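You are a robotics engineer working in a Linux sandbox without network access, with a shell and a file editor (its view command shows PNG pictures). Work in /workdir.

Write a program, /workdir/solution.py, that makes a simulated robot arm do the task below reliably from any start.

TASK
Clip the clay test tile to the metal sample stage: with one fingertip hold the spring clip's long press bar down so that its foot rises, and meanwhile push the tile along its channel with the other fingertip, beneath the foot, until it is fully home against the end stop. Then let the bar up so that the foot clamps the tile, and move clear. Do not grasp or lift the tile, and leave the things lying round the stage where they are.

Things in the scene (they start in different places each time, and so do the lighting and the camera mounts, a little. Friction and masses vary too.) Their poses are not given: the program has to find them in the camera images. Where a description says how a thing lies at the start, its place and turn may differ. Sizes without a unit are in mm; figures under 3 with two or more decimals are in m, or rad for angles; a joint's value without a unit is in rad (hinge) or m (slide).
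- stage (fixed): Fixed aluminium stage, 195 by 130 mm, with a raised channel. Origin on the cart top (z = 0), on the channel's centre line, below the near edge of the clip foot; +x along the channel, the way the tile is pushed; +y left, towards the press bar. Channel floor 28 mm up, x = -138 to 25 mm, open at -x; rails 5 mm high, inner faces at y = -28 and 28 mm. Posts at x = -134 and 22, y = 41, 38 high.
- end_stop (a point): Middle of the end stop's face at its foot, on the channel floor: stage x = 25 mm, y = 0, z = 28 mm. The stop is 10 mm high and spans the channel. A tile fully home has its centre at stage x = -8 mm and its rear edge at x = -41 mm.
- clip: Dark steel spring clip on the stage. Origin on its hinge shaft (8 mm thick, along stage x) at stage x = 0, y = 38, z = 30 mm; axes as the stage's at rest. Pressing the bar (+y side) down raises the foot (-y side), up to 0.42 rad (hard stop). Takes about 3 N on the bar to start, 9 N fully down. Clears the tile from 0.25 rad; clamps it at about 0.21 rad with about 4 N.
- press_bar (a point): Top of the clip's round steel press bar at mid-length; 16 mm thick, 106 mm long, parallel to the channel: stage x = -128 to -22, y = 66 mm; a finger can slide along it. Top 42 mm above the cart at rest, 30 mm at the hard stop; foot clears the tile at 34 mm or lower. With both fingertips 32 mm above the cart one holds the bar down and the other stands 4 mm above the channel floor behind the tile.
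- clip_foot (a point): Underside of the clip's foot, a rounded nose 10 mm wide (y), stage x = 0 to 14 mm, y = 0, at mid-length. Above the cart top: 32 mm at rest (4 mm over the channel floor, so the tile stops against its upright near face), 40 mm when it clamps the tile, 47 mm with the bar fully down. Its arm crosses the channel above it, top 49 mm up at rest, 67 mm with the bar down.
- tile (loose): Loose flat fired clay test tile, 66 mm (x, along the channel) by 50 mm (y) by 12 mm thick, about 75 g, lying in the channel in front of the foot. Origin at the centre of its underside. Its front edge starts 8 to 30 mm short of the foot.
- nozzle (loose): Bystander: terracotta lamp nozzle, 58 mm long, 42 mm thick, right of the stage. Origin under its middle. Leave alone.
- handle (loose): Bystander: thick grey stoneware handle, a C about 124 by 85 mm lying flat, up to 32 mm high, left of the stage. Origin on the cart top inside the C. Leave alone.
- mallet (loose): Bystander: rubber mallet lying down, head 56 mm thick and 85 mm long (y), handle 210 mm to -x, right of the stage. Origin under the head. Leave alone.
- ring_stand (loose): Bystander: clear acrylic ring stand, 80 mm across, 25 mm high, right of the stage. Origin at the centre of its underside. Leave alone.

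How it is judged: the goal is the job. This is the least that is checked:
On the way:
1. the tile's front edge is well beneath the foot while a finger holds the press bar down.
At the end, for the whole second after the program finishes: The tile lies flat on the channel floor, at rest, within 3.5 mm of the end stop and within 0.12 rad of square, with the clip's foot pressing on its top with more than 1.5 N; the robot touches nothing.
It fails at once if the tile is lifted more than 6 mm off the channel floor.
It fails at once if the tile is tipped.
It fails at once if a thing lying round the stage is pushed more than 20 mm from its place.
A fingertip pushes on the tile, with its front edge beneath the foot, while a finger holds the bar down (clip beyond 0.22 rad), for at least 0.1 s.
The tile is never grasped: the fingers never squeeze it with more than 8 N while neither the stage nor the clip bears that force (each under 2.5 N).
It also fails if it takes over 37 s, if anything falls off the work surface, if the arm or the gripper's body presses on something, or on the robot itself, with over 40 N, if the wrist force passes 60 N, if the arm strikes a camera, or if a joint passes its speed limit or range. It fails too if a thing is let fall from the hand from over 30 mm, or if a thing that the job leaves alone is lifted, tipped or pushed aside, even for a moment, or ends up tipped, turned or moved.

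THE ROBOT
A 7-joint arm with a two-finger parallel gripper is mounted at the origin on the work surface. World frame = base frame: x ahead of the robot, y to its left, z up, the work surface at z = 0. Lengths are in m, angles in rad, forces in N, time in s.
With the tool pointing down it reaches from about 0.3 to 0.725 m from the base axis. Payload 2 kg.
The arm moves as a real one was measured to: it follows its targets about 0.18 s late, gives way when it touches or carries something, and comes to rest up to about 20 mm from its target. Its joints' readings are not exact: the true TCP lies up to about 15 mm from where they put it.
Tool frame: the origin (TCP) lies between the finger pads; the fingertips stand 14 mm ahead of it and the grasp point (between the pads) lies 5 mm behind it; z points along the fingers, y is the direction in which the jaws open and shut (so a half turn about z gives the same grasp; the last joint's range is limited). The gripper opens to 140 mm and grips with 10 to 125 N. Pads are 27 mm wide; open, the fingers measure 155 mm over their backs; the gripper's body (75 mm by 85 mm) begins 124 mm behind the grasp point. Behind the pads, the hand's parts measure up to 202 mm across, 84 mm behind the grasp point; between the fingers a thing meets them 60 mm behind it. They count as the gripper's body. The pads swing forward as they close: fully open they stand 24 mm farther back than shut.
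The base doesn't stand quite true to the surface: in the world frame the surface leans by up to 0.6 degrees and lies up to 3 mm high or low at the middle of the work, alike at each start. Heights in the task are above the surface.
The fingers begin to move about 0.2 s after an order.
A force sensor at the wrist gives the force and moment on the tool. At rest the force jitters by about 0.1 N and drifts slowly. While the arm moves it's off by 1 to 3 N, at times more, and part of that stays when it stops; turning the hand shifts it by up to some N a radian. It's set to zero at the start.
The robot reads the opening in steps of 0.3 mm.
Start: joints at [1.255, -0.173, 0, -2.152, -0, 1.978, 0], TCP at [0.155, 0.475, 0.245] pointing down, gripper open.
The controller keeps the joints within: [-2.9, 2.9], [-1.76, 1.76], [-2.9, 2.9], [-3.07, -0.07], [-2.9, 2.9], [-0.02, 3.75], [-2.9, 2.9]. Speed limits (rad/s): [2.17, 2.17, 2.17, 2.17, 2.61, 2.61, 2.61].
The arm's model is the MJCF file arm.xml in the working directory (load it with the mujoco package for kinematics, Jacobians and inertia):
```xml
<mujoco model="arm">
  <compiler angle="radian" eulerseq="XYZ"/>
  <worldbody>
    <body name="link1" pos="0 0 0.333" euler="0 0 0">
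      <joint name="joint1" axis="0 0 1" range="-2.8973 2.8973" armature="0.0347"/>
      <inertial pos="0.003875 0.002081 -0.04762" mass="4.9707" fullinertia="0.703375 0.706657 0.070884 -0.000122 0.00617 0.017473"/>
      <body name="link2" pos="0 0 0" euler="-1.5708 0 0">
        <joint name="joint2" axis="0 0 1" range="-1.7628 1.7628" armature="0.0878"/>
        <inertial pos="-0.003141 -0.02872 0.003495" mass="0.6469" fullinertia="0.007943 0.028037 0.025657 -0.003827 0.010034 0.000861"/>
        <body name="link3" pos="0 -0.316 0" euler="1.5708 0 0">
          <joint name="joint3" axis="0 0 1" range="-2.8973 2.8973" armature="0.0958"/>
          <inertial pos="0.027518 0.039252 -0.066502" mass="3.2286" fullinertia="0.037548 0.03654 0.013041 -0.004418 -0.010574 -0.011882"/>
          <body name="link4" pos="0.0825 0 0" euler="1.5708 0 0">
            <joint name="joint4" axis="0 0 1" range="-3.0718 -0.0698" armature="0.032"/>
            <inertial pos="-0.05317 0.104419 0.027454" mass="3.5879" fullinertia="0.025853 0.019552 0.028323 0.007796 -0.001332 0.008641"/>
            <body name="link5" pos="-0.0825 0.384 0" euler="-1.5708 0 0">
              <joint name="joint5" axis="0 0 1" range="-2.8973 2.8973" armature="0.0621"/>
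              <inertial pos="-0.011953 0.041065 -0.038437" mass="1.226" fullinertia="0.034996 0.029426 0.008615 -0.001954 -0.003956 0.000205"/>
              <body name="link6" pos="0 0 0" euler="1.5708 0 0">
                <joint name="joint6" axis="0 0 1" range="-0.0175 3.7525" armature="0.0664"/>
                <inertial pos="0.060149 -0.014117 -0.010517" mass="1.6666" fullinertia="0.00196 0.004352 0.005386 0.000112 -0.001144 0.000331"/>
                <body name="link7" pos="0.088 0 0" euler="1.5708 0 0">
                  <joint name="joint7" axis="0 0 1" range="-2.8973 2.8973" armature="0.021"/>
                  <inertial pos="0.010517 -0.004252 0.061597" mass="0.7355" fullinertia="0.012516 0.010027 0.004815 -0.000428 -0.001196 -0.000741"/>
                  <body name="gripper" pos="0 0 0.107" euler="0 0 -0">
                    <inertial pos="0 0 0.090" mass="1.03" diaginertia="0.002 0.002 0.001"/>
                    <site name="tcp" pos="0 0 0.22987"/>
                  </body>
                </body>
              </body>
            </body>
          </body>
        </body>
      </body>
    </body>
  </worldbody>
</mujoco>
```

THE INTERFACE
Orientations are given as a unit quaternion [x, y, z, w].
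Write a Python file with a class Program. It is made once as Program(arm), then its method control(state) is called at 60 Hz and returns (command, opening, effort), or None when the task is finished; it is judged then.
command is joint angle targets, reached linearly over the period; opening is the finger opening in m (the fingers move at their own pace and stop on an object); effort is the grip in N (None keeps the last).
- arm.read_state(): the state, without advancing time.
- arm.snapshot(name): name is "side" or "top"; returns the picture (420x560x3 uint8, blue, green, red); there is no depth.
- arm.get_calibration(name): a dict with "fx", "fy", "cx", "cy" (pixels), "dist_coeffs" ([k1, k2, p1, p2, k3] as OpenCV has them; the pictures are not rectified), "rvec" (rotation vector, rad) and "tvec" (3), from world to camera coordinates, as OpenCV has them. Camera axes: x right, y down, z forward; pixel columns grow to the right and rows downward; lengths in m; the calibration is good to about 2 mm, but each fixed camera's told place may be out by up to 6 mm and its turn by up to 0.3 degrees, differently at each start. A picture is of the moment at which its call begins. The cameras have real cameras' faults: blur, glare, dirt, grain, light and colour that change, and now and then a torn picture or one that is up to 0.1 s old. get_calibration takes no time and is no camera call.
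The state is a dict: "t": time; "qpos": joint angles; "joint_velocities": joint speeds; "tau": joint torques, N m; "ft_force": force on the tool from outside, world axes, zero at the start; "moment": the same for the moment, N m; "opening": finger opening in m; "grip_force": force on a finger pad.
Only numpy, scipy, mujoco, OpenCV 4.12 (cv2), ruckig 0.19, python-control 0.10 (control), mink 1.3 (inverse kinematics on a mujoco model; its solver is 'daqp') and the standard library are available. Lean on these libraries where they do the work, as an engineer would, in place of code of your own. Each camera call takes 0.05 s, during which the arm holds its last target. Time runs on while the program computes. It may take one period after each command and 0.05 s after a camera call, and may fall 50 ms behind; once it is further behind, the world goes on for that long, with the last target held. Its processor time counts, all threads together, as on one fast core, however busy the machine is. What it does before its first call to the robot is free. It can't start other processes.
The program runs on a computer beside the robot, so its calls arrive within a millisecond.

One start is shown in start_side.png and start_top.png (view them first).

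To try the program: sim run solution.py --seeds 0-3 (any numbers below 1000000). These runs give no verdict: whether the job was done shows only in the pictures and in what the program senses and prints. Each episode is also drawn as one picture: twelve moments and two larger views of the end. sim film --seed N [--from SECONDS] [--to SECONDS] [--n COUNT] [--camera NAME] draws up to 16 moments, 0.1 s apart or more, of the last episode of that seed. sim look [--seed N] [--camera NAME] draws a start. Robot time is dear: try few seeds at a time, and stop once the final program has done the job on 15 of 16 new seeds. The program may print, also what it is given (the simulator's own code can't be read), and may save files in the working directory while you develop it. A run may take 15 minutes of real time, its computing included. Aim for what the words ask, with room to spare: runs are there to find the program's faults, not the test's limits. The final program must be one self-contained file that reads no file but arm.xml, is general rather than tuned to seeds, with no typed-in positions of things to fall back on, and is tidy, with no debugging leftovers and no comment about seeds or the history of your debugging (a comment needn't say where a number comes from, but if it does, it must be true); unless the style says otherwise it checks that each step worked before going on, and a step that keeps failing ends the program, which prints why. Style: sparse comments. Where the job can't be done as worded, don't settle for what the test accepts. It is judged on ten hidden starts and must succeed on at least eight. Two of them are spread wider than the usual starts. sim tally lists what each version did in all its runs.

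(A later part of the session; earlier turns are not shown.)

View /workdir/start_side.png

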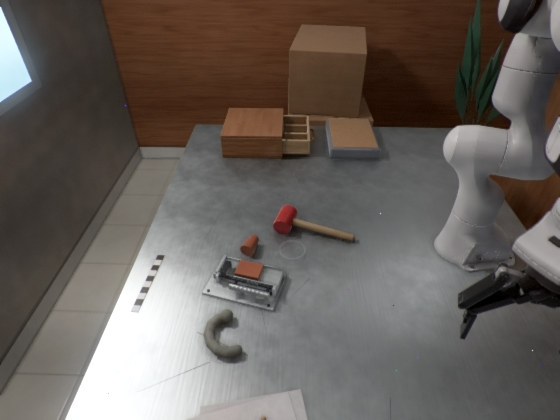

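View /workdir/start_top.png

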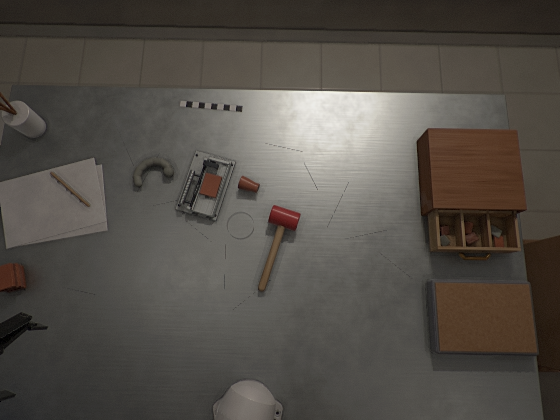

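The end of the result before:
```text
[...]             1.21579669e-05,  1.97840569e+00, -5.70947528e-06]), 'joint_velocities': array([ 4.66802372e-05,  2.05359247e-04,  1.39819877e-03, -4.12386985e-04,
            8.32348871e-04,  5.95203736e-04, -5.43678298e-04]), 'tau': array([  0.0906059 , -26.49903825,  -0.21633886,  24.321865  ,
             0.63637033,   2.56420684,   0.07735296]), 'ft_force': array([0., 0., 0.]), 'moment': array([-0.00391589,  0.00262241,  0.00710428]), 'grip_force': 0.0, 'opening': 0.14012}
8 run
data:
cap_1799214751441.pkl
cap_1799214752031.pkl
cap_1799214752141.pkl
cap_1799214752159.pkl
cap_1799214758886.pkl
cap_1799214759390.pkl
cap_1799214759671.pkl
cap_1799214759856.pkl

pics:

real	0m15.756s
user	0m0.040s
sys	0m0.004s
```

```bash
cd /workdir; cd data; mv cap_1799214751441.pkl s0.pkl; mv cap_1799214752141.pkl s1.pkl; mv cap_1799214752031.pkl s2.pkl; mv cap_1799214752159.pkl s3.pkl; mv cap_1799214758886.pkl s4.pkl; mv cap_1799214759671.pkl s5.pkl; mv cap_1799214759856.pkl s6.pkl; mv cap_1799214759390.pkl s7.pkl; cd ..
python -c "
import cv2,numpy as np,pickle
D=[pickle.load(open(f'data/s{i}.pkl','rb')) for i in range(8)]
for n in ('top','side'):
  c=D[0][n+'_cal'];R=cv2.Rodrigues(c['rvec'])[0];print(n,-R.T@c['tvec'],R[2])
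  sl=(slice(90,330),slice(100,380)) if n=='top' else (slice(170,410),slice(130,410))
  I=[cv2.resize(d[n][0][sl],None,fx=1.75,fy=1.75,interpolation=cv2.INTER_CUBIC) for d in D]
  cv2.imwrite(f'/tmp/{n}.png',np.vstack([np.hstack(I[:4]),np.hstack(I[4:])]))
"
```

View /tmp/top.png

View /tmp/side.png

```text
top [ 0.26294624 -0.08442237  1.17010732] [ 0.22758839  0.00260592 -0.97375394]
side [0.49703011 0.80523958 0.77902294] [ 0.02379848 -0.77373136 -0.63306668]
```

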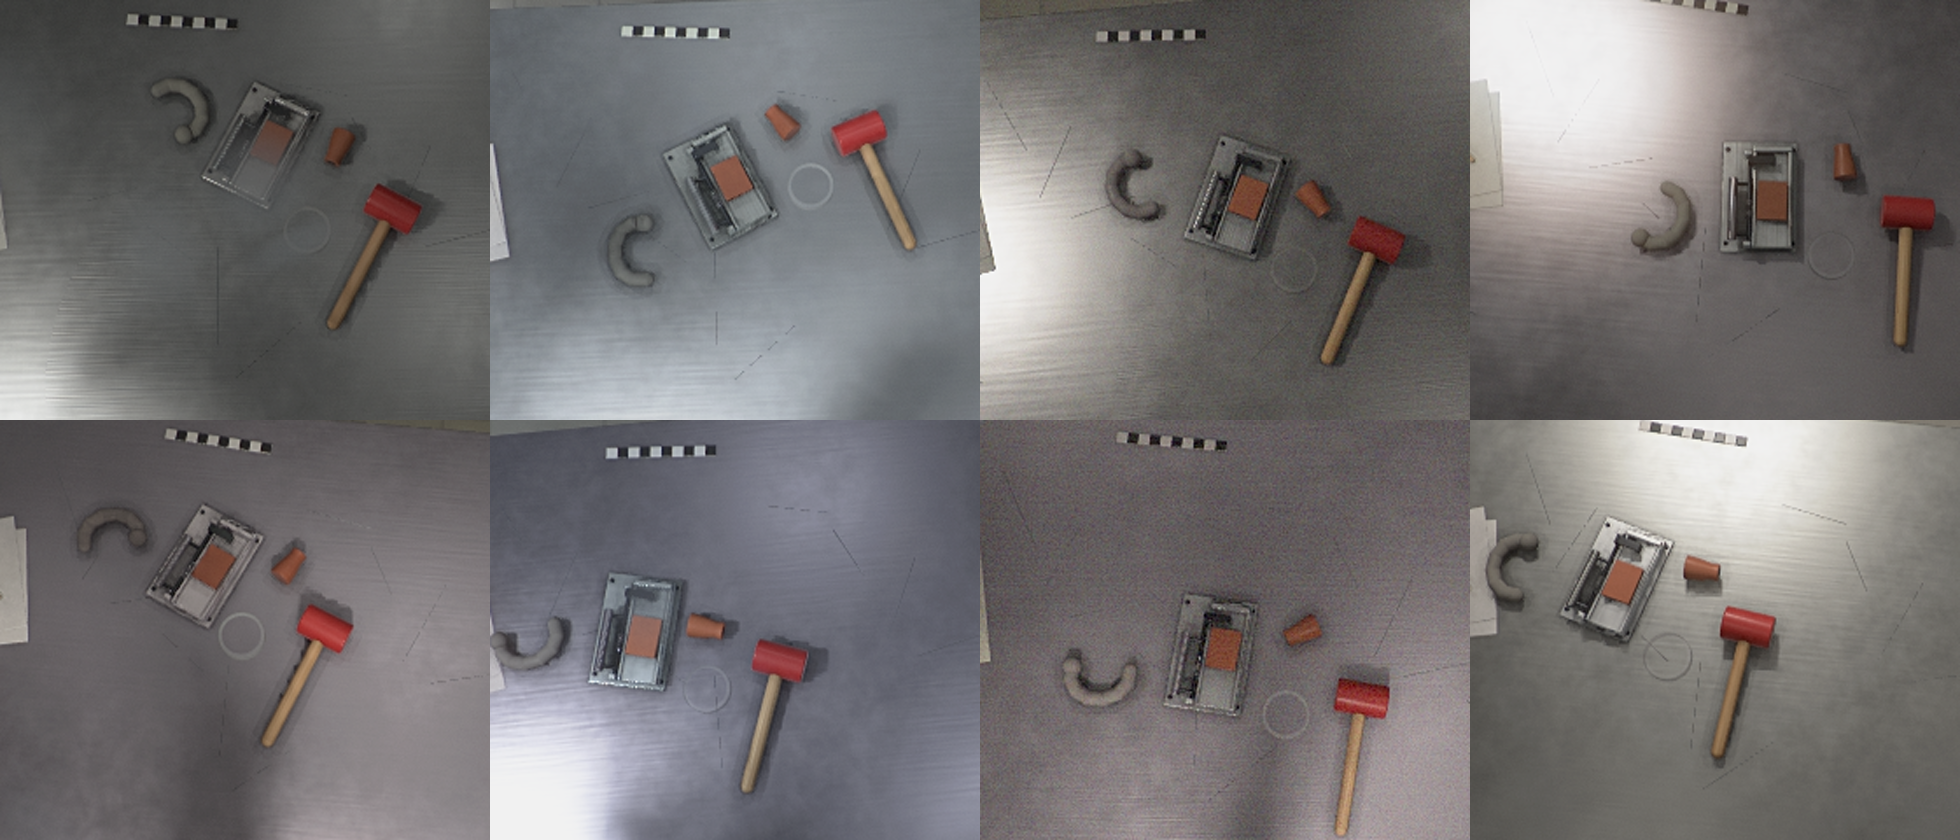

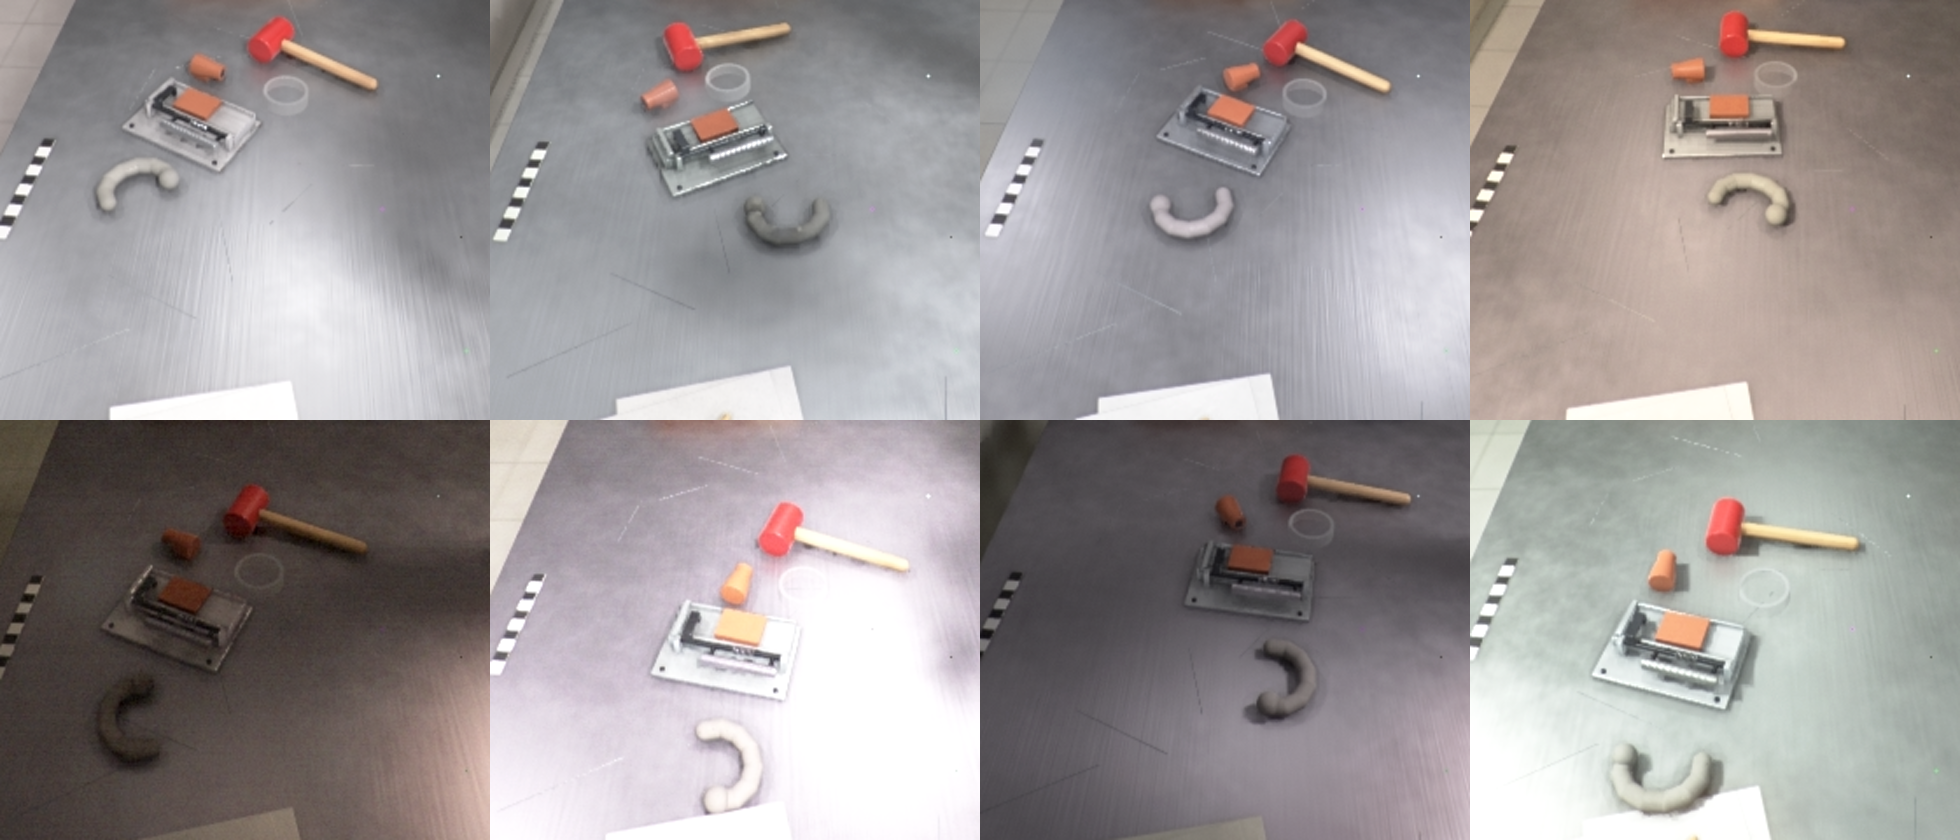

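```bash
cd /workdir; cat > dev/rect.py <<'E'
import cv2,numpy as np,pickle
def proj(c,P):
    R=cv2.Rodrigues(c['rvec'])[0];X=P@R.T+c['tvec'];x=X[...,0]/X[...,2];y=X[...,1]/X[...,2]
    k1,k2,p1,p2,k3=c['dist_coeffs'];r=x*x+y*y;f=1+r*(k1+r*(k2+r*k3))
    return np.stack([c['fx']*(x*f+2*p1*x*y+p2*(r+2*x*x))+c['cx'],c['fy']*(y*f+p1*(r+2*y*y)+2*p2*x*y)+c['cy']],-1)
def rect(img,c,pose,xs,ys,z):
    X,Y=np.meshgrid(xs,ys);co,si=np.cos(pose[2]),np.sin(pose[2])
    P=np.stack([pose[0]+co*X-si*Y,pose[1]+si*X+co*Y,0*X+z],-1);uv=proj(c,P).astype(np.float32)
    return cv2.remap(img,uv[...,0],uv[...,1],cv2.INTER_CUBIC)
if __name__=='__main__':
  rows=[]
  for i in range(8):
    d=pickle.load(open(f'data/s{i}.pkl','rb'));row=[]
    for n in('top','side'):
        im=np.mean(d[n],0).astype(np.float32);c=d[n+'_cal']
        xs=np.arange(.3,.8,.001);ys=np.arange(-.35,.35,.001)
        r=rect(im,c,(0,0,0),xs,ys,.04);ch=(r[...,2]-r[...,1])/(r.sum(-1)+30)
        m=(ch>np.median(ch)+.06).astype(np.uint8)
        cs,_=cv2.findContours(m,cv2.RETR_EXTERNAL,cv2.CHAIN_APPROX_NONE)
        for k in cs:
            if cv2.contourArea(k)>800:
                (x,y),(w,h),a=cv2.minAreaRect(k)
                if w<h:w,h,a=h,w,a-90
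                print(i,n,round(300+x),round(-350+y),round(w),round(h),round(a,1),round(cv2.contourArea(k)/w/h,2), np.round(r[int(y),int(x)]),round(float(ch[int(y),int(x)]),3))
E
python dev/rect.py
```

```text
0 top 647 -14 64 53 -25.5 0.79 [64. 71. 93.] 0.085
0 top 635 -123 67 40 -26.6 0.81 [44. 60. 95.] 0.154
0 top 443 -162 248 88 -29.5 0.4 [ 75. 100. 123.] 0.07
0 side 636 -4 76 62 -27.3 0.91 [ 99. 128. 208.] 0.172
0 side 634 -93 86 60 -34.9 0.73 [ 93. 121. 195.] 0.17
0 side 470 -129 273 135 -50.5 0.38 [67. 76. 96.] 0.075
1 top 585 56 70 54 25.6 0.94 [ 73.  90. 137.] 0.144
1 top 681 -30 66 40 45.0 0.82 [ 73.  92. 146.] 0.159
1 top 567 -195 250 95 18.4 0.36 [112. 144. 168.] 0.052
1 side 589 51 71 61 26.0 0.92 [ 96. 122. 201.] 0.175
1 side 682 -20 78 59 48.4 0.75 [136. 150. 210.] 0.115
1 side 492 -198 58 28 26.6 0.62 [137. 172. 204.] 0.058
1 side 639 -165 178 171 49.9 0.37 [100. 112. 223.] 0.238
2 top 561 -3 70 57 -26.6 0.92 [ 49.  66. 116.] 0.19
2 top 546 -114 64 42 33.7 0.82 [ 48.  68. 115.] 0.18
2 top 356 -148 137 26 -30.0 0.54 [ 72. 104. 129.] 0.075
2 top 454 -203 89 89 60.6 0.68 [25. 28. 92.] 0.371
2 side 554 -41 172 80 79.5 0.66 [ 70.  74. 100.] 0.095
2 side 473 -166 201 90 88.4 0.6 [ 70.  68. 197.] 0.351
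2 side 605 -336 100 28 0.0 0.43 [ 80.  87. 105.] 0.06
3 top 521 -32 68 54 3.2 0.93 [ 47.  65. 103.] 0.159
3 top 599 -145 65 40 15.3 0.8 [ 56.  75. 114.] 0.141
3 top 380 -266 156 12 -1.9 0.43 [ 56.  80. 102.] 0.081
3 top 516 -260 93 67 90.0 0.83 [31. 32. 97.] 0.343
3 side 521 -29 69 64 3.0 0.93 [ 96. 138. 229.] 0.185
3 side 598 -121 75 64 -76.0 0.79 [104. 144. 230.] 0.17
3 side 516 -235 201 73 -88.6 0.68 [ 66.  73. 230.] 0.392
4 top 624 121 69 54 -24.9 0.94 [ 51.  67. 112.] 0.175
4 top 636 -12 65 41 -38.7 0.79 [ 55.  74. 128.] 0.19
4 top 444 -44 245 90 -21.2 0.35 [107. 142. 177.] 0.076
4 side 628 128 73 60 -25.0 0.92 [24. 42. 85.] 0.233
4 side 646 23 77 62 -22.2 0.71 [10. 22. 55.] 0.276
4 side 481 -4 263 136 -44.6 0.39 [24. 27. 37.] 0.085
5 top 534 189 66 54 -14.4 0.93 [ 94. 106. 148.] 0.112
5 top 539 86 64 40 73.3 0.83 [ 81.  99. 150.] 0.143
5 top 470 -30 89 60 70.0 0.91 [ 72.  69. 155.] 0.263
5 side 550 131 46 44 -27.3 0.61 [122. 167. 251.] 0.147
5 side 473 -18 144 65 69.4 0.79 [135. 135. 255.] 0.216
6 top 496 34 70 53 -7.1 0.93 [ 52.  66. 125.] 0.216
6 top 528 -94 61 42 -63.4 0.8 [ 53.  73. 122.] 0.177
6 top 402 -192 92 89 -8.5 0.62 [ 46.  49. 146.] 0.356
6 side 499 39 71 63 -8.5 0.92 [ 50.  68. 121.] 0.197
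6 side 536 -71 102 43 -71.1 0.79 [ 44.  58. 103.] 0.192
6 side 393 -180 163 156 -72.6 0.42 [ 96. 111. 147.] 0.094
7 top 577 224 69 54 -14.0 0.94 [ 71.  93. 150.] 0.165
7 top 614 94 60 42 90.0 0.81 [ 68.  90. 143.] 0.16
7 top 427 18 248 89 -6.7 0.4 [ 88. 121. 152.] 0.08
7 side 582 228 72 57 -14.0 0.92 [139. 185. 253.] 0.112
7 side 620 116 87 42 90.0 0.78 [129. 173. 249.] 0.131
7 side 458 57 253 131 -30.1 0.29 [101. 109. 110.] 0.003
```

```bash
cd /workdir; cat > dev/r2.py <<'E'
from rect import *
T={1:(585,56,25.6),3:(521,-32,3.1),4:(624,121,-24.9),7:(577,224,-14)}
rows=[]
for n in('top','side'):
  row=[]
  for i,(x,y,a) in T.items():
    d=pickle.load(open(f'data/s{i}.pkl','rb'))
    im=np.mean(d[n],0).astype(np.float32)
    r=rect(im,d[n+'_cal'],(x/1e3,y/1e3,np.radians(a)),np.arange(-.12,.12,.0005),np.arange(.14,-.08,-.0005),.04)
    r=np.clip(r/np.percentile(r,99)*255,0,255).astype(np.uint8)
    row.append(r)
  rows.append(np.hstack(row))
cv2.imwrite('/tmp/z.png',np.vstack(rows))
E
PYTHONPATH=dev python dev/r2.py; sim look --seed 1 --camera foo
```

View /tmp/z.png

```text
Traceback (most recent call last):
  File "/workdir/dev/r2.py", line 1, in <module>
    from rect import *
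  File "/workdir/dev/rect.py", line 1, in <module>
    import cv2,numpy as np,pickle
ModuleNotFoundError: No module named 'cv2'
refused: cameras: side, top
```

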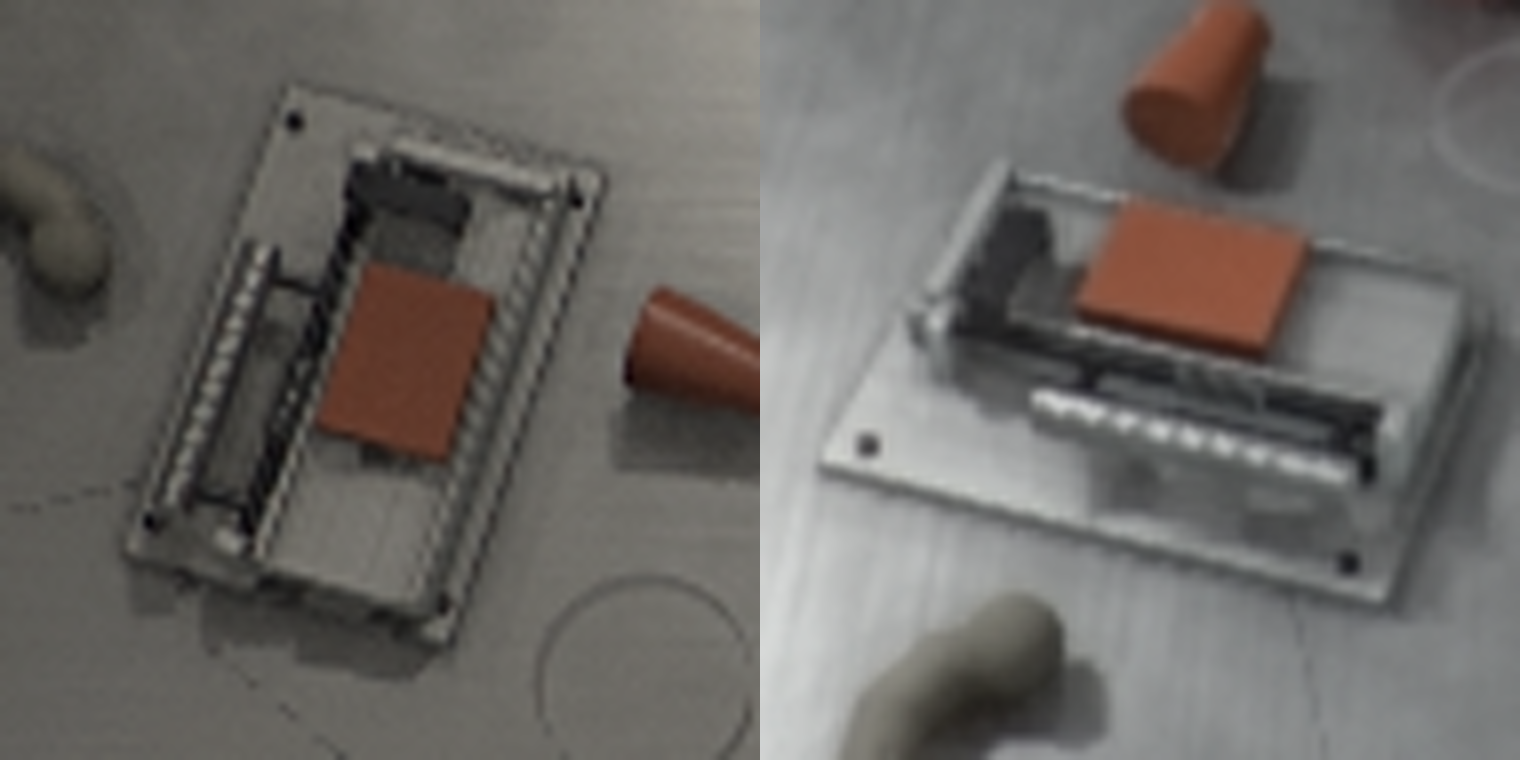

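```bash
cd /workdir; python dev/r2.py
```

View /tmp/z.png

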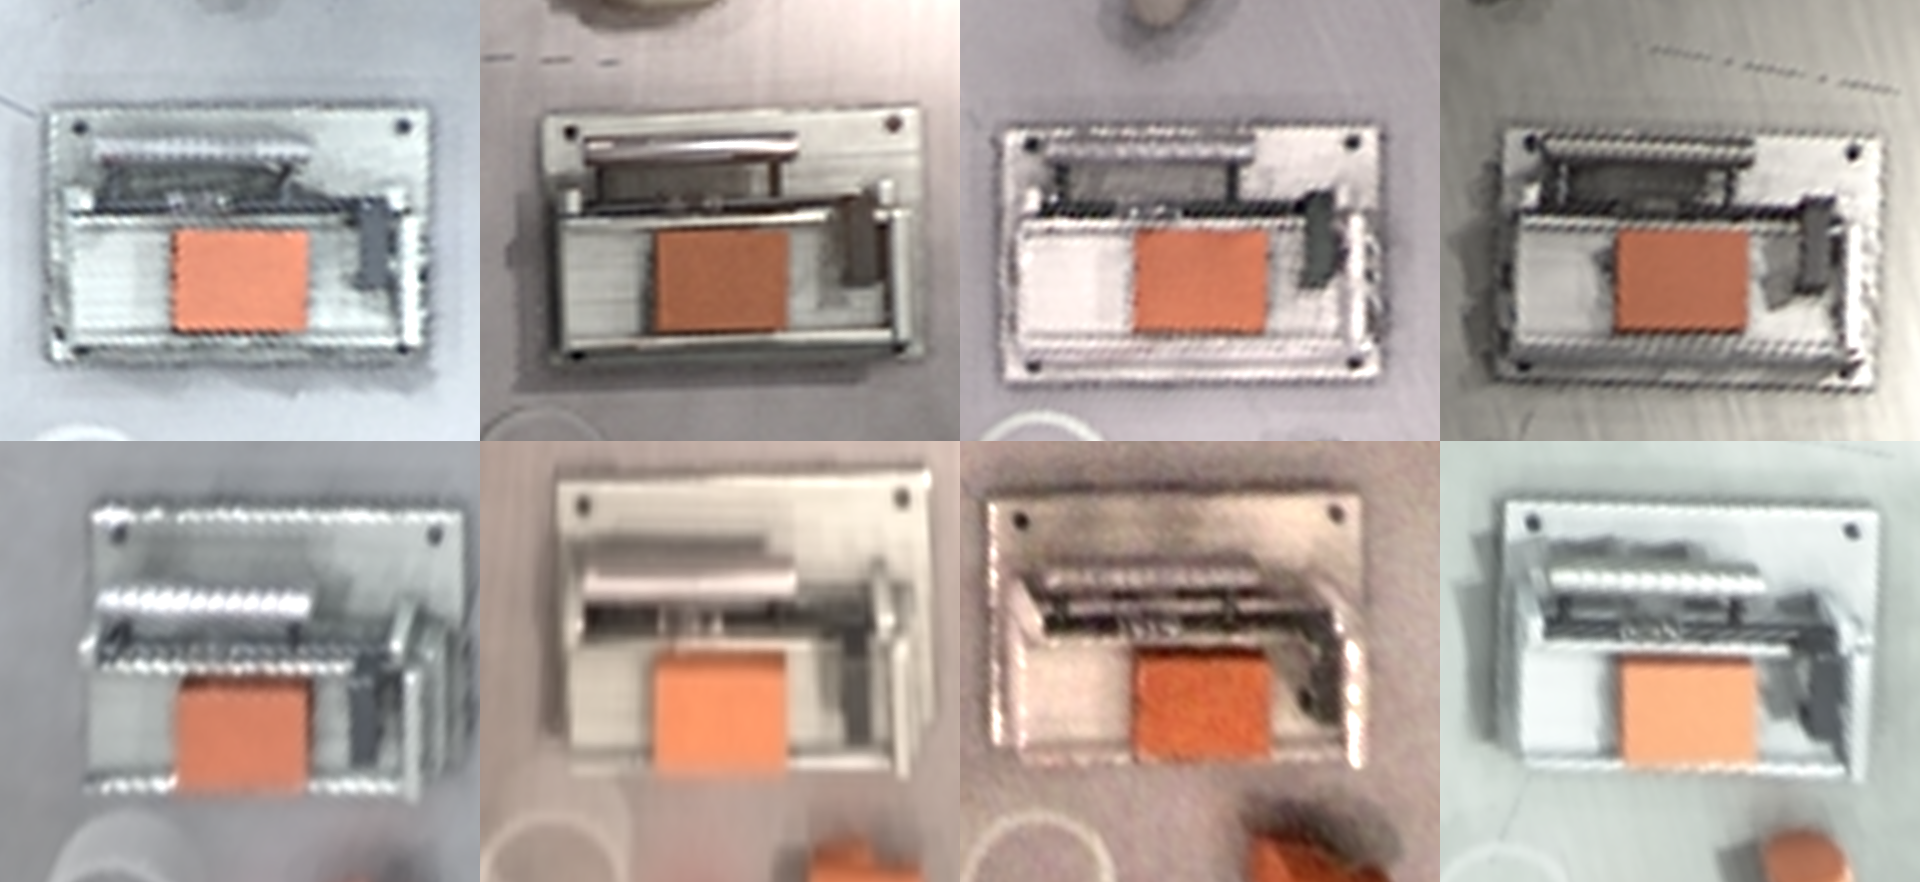

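```bash
cd /workdir; cat > dev/meas.py <<'E'
from rect import *
from scipy.optimize import least_squares
from scipy.ndimage import gaussian_filter
T={0:(645,-14,-27),1:(585,56,25.6),2:(561,-3,-26.6),3:(521,-32,3.1),4:(624,121,-24.9),5:(534,189,-14.4),6:(496,34,-7.5),7:(577,224,-14)}
out={}
for i,(x,y,a) in T.items():
  d=pickle.load(open(f'data/s{i}.pkl','rb'))
  for n in('top','side'):
    im=np.mean(d[n],0).astype(np.float32);g=np.log(im.mean(2)+8);b=cv2.GaussianBlur(g,(0,0),2.2)-cv2.GaussianBlur(g,(0,0),.8)
    xs=np.arange(-.12,.12,.0005);ys=np.arange(-.08,.14,.0005)
    r=rect(b,d[n+'_cal'],(x/1e3,y/1e3,np.radians(a)),xs,ys,.008)
    res=[]
    for (x0,x1,y0,y1) in[(-.1,-.06,.068,.092),(.06,.11,.068,.092)]+([(-.1,-.06,-.05,-.03),(.06,.11,-.05,-.03)] if n=='top' else []):
        m=np.outer((ys>y0)&(ys<y1),(xs>x0)&(xs<x1));k=np.unravel_index(np.argmax(r*m),r.shape)
        res.append((round(xs[k[1]]*1e3,1),round(ys[k[0]]*1e3,1),round(float(r[k]),2)))
    print(i,n,[tuple(map(float,t)) for t in res])
    out[i,n]=res
pickle.dump((T,out),open('/tmp/scr.pkl','wb'))
acc={}
for n in('top','side'):
  for z in (.008,.028,.040):
    A=[]
    for i,(x,y,a) in T.items():
        if i==0: continue
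        d=pickle.load(open(f'data/s{i}.pkl','rb'));r=out[i,n];p0=np.array(r[0][:2]);p1=np.array(r[1][:2])
        da=np.arctan2(*(p1-p0)[::-1]);a=np.radians(a);m=(p0+p1)/2e3
        o=np.array([x,y])/1e3+np.array([[np.cos(a),-np.sin(a)],[np.sin(a),np.cos(a)]])@m
        im=np.mean(d[n],0).astype(np.float32)
        r=rect(im,d[n+'_cal'],(*o,a+da),np.arange(-.12,.12,.0004),np.arange(.03,-.15,-.0004),z);A.append(r/r.mean())
    acc[n,z]=np.mean(A,0)
import matplotlib;matplotlib.use('Agg');import matplotlib.pyplot as P
f,ax=P.subplots(2,3,figsize=(20,11))
for a,(k,v) in zip(ax.flat,acc.items()):
    a.imshow(np.clip(v[...,::-1]/1.7,0,1),extent=(-120,120,-150,30));a.set_title(str(k));a.set_xticks(range(-120,121,20));a.set_yticks(range(-150,31,10));a.grid(alpha=.25,c='c')
P.tight_layout();P.savefig('/tmp/z.png',dpi=100)
E
python dev/meas.py
```

View /tmp/z.png

```text
0 top [(-83.5, 81.5, 0.28), (82.0, 79.0, 0.5), (-85.5, -33.0, 0.07), (79.0, -34.5, 0.53)]
0 side [(-91.5, 77.5, 0.36), (72.5, 77.0, 0.32)]
1 top [(-72.5, 77.0, 0.4), (93.5, 78.0, 0.4), (-71.0, -37.0, 0.41), (93.5, -37.0, 0.36)]
1 side [(-73.0, 68.0, 0.3), (91.5, 68.0, 0.27)]
2 top [(-84.5, 74.0, 0.59), (81.5, 82.5, 0.57), (-78.0, -39.5, 0.7), (88.0, -30.5, 0.8)]
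2 side [(-84.5, 76.5, 0.31), (80.0, 86.5, 0.33)]
3 top [(-70.0, 76.5, 0.57), (96.0, 80.5, 0.45), (-66.5, -38.0, 0.69), (98.0, -34.5, 0.45)]
3 side [(-71.5, 75.0, 0.32), (95.0, 78.5, 0.33)]
4 top [(-79.5, 79.0, 0.56), (85.0, 80.5, 0.51), (-79.0, -34.5, 0.39), (86.0, -32.5, 0.44)]
4 side [(-77.5, 81.0, 0.55), (86.5, 84.5, 0.36)]
5 top [(-69.5, 77.0, 0.47), (95.5, 82.5, 0.45), (-66.0, -36.5, 0.41), (99.0, -31.5, 0.32)]
5 side [(-69.0, 74.0, 0.31), (96.5, 80.0, 0.36)]
6 top [(-88.5, 78.0, 0.59), (76.5, 79.0, 0.65), (-88.5, -36.5, 0.57), (77.5, -35.0, 0.54)]
6 side [(-86.5, 80.0, 0.41), (79.5, 79.5, 0.41)]
7 top [(-70.0, 81.0, 0.47), (95.5, 75.5, 0.6), (-73.0, -33.5, 0.45), (92.0, -35.5, 0.44)]
7 side [(-66.5, 80.5, 0.46), (99.0, 76.5, 0.4)]
```

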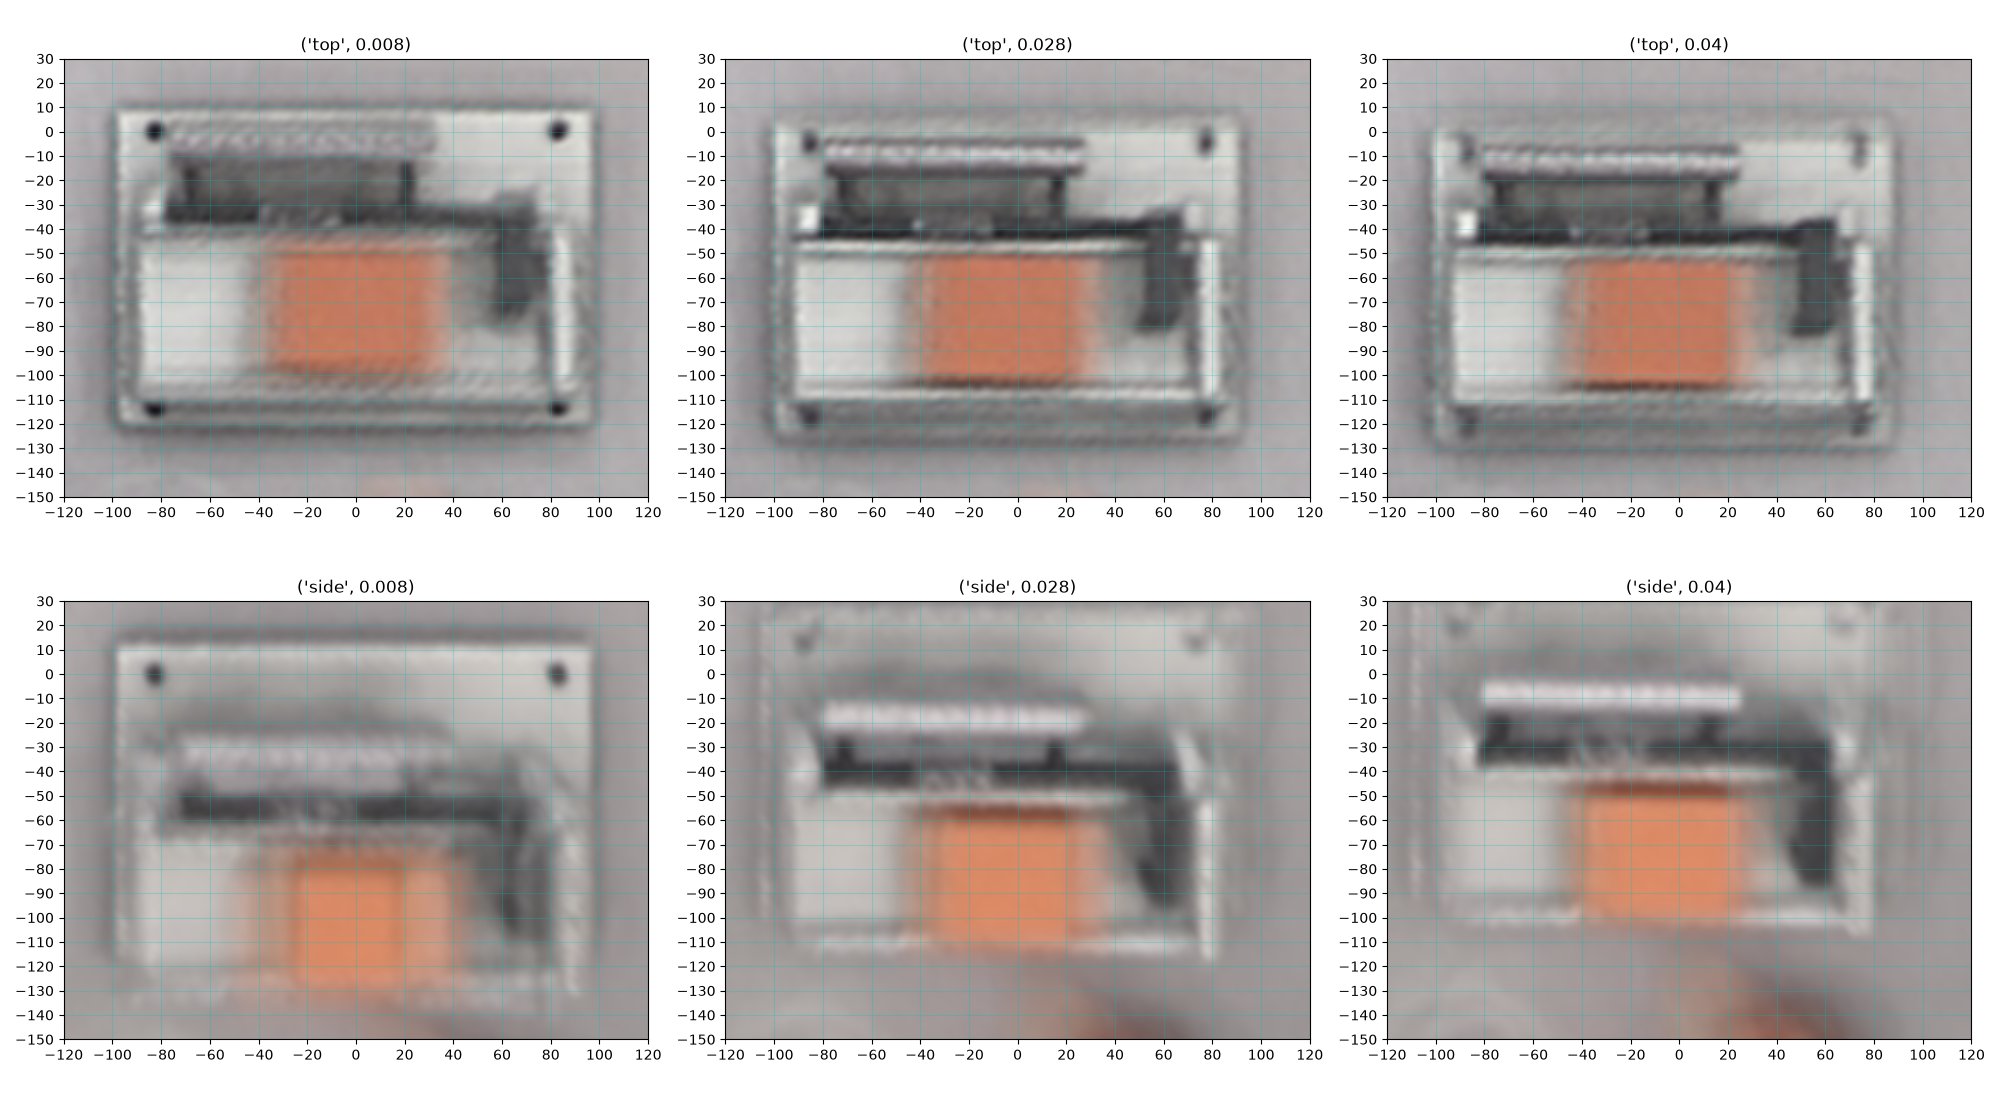

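```bash
cd /workdir; cat > dev/vision.py <<'E'
import cv2
import numpy as np
from scipy.optimize import minimize

MM = 1e-3


def grid(*axes):
    return np.stack(np.meshgrid(*axes, indexing="ij"), -1).reshape(-1, len(axes)).astype(float)


# Landmarks in the stage frame.
SCREWS = grid([-130, 35], [77, -37], [11]) * MM
SHAFT = grid([-120, -108, -96, -54, -42, -30, -18, -6], [38], [31]) * MM
FOOT_ARM = grid([7], [2, 12, 22, 32], [46]) * MM
STRUTS = grid([-120, -32], [50], [33]) * MM
BRIGHT = np.vstack([grid([-128, -114], [-16, 0, 16], [28]), grid([28], [-20, 0, 20], [38]),
                    grid([-5, 15], [65, 77], [11]), grid([-134], [41], [38])]) * MM
TILE_INSIDE = np.vstack([grid([-29, 29], [-20, -10, 0, 10, 20], [40]),
                         grid([-15, 0, 15], [-21, 21], [40])]) * MM
TILE_OUTSIDE = np.vstack([grid([-37, 37], [-20, -10, 0, 10, 20], [40]),
                          grid([-15, 0, 15], [-29, 29], [40])]) * MM


def place(poses, points):
    """World positions of local points, for each (x, y, yaw) pose."""
    x, y, yaw = np.atleast_2d(poses).T[:, :, None]
    c, s = np.cos(yaw), np.sin(yaw)
    px, py, pz = points.T
    return np.stack([x + c * px - s * py, y + s * px + c * py, 0 * x + pz], -1)


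def blur(image, sigma):
    return cv2.GaussianBlur(image, (0, 0), sigma)


class View:
    def __init__(self, frames, cal):
        self.cal = cal
        self.rot = cv2.Rodrigues(np.asarray(cal["rvec"], float))[0]
        image = np.mean(frames, 0, dtype=np.float32)
        self.grey = np.log(image.mean(2) + 8)
        self.spots = np.tanh((blur(self.grey, 2.2) - blur(self.grey, 0.8)) / 0.4)
        self.dark = np.tanh((blur(self.grey, 5) - blur(self.grey, 1.0)) / 0.3)
        soft = blur(image, 0.7)
        self.red = (soft[..., 2] - soft[..., 0]) / (soft.sum(2) + 30)

    def project(self, points):
        c = self.cal
        p = points @ self.rot.T + c["tvec"]
        x, y = p[..., 0] / p[..., 2], p[..., 1] / p[..., 2]
        k1, k2, p1, p2, k3 = c["dist_coeffs"]
        r = x * x + y * y
        f = 1 + r * (k1 + r * (k2 + r * k3))
        u = c["fx"] * (x * f + 2 * p1 * x * y + p2 * (r + 2 * x * x)) + c["cx"]
        v = c["fy"] * (y * f + p1 * (r + 2 * y * y) + 2 * p2 * x * y) + c["cy"]
        return u.astype(np.float32), v.astype(np.float32)

    def sample(self, image, points):
        return cv2.remap(image, *self.project(points), cv2.INTER_LINEAR, borderMode=cv2.BORDER_REPLICATE)

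    def red_blobs(self, count):
        step = 4 * MM
        xs, ys = np.arange(0.25, 0.85, step), np.arange(-0.5, 0.5, step)
        plan = grid(xs, ys, [0.04]).reshape(len(xs), len(ys), 3)
        red = self.sample(self.red, plan)
        blob = blur(red, 4) - blur(red, 10)
        peaks = np.argwhere(blob == cv2.dilate(blob, np.ones((11, 11))))
        best = peaks[np.argsort(-blob[tuple(peaks.T)])[:count]]
        return plan[tuple(best.T)][:, :2]

    def stage_score(self, poses, screws):
        dark = self.sample(self.dark, place(poses, np.vstack([SHAFT, FOOT_ARM, STRUTS]))).mean(1)
        bright = self.sample(self.dark, place(poses, BRIGHT)).mean(1)
        return dark - bright + self.sample(self.spots, place(poses, screws)).mean(1)

    def find_stage(self, screws):
        offsets = grid(np.arange(-75, -32, 3.5) * MM, np.arange(-7, 8, 3.5) * MM,
                       np.radians(np.arange(-100, 100, 2.5)))
        dx, dy, yaw = offsets.T
        shift = np.stack([np.cos(yaw) * dx - np.sin(yaw) * dy, np.sin(yaw) * dx + np.cos(yaw) * dy, -yaw], 1)
        found = []
        for blob in self.red_blobs(5):
            poses = np.append(blob, 0) - shift
            score = self.stage_score(poses, screws)
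            found.append((score.max(), poses[score.argmax()]))
        self.second = sorted(f[0] for f in found)[-2]
        pose = max(found, key=lambda f: f[0])[1]
        for span in (4, 1):
            poses = pose + grid(*[np.linspace(-span, span, 11)] * 3) * [MM, MM, 0.012]
            score = self.stage_score(poses, screws) + 2 * self.sample(self.spots, place(poses, screws)).mean(1)
            pose = poses[score.argmax()]
        return pose, self.stage_score(pose, screws)[0]

    def find_tile(self, stage):
        local = grid(np.arange(-80, 5, 0.5) * MM, np.arange(-4, 4.1, 1) * MM, [0])
        poses = place(stage, local)[0] + [0, 0, stage[2]]
        edge = (self.sample(self.red, place(poses, TILE_INSIDE)) - self.sample(self.red, place(poses, TILE_OUTSIDE))).mean(1)
        return local[edge.argmax(), :2], edge.max()
E
cat > dev/tv.py <<'E'
from vision import *
import pickle,time,glob
for f in sorted(glob.glob('data/s*.pkl')):
  d=pickle.load(open(f,'rb'))
  for n in('top','side'):
    t=time.process_time();v=View(d[n],d[n+'_cal']);p,s=v.find_stage(SCREWS if n=='top' else SCREWS[::2]);tl,e=v.find_tile(p)
    print(f,n,np.round(p[:2]*1e3,1),np.degrees(p[2]).round(1),'score %.2f 2nd %.2f'%(s,v.second),np.round(tl*1e3,1),'%.2f'%e,'t %.2f'%(time.process_time()-t))
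E
python dev/tv.py
```

```text
data/s0.pkl top [685.5 -32. ] -28.1 score 1.55 2nd 0.42 [-44.5  -1. ] 0.09 t 0.13
data/s0.pkl side [676.6 -28.2] -27.8 score 1.91 2nd 0.60 [-47.   4.] 0.11 t 0.10
data/s1.pkl top [636.3  80.9] 26.0 score 1.89 2nd 0.45 [-57.5   0. ] 0.17 t 0.10
data/s1.pkl side [640.4  73.2] 25.7 score 1.61 2nd 0.84 [-55.5   4. ] 0.13 t 0.10
data/s2.pkl top [607.1 -20.9] -23.2 score 2.30 2nd 0.49 [-50.  -2.] 0.18 t 0.08
data/s2.pkl side [607.4 -16.1] -23.9 score 1.85 2nd 0.72 [-52.   4.] 0.11 t 0.08
data/s3.pkl top [582.6 -26.1] 4.4 score 2.14 2nd 0.49 [-62.  -1.] 0.16 t 0.08
data/s3.pkl side [582.  -24.5] 4.9 score 1.95 2nd 0.76 [-61.5   4. ] 0.12 t 0.08
data/s4.pkl top [670.7 102.7] -24.3 score 2.23 2nd 0.52 [-50.  -3.] 0.17 t 0.08
data/s4.pkl side [674.7 106.6] -24.0 score 2.12 2nd 0.67 [-52.   4.] 0.16 t 0.07
data/s5.pkl top [595.6 176.1] -12.6 score 1.95 2nd 0.50 [-63.   0.] 0.15 t 0.08
data/s5.pkl side [596.  177.6] -11.9 score 1.79 2nd 0.49 [-63.   4.] 0.08 t 0.07
data/s6.pkl top [537.3  29.8] -6.9 score 2.14 2nd 0.32 [-41.5  -1. ] 0.19 t 0.09
data/s6.pkl side [539.3  32.3] -7.9 score 2.04 2nd 0.59 [-41.   4.] 0.15 t 0.07
data/s7.pkl top [633.3 209.7] -15.1 score 2.20 2nd 0.62 [-58.  -2.] 0.17 t 0.07
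data/s7.pkl side [636.4 211. ] -15.3 score 1.93 2nd 0.64 [-58.   4.] 0.13 t 0.07
```

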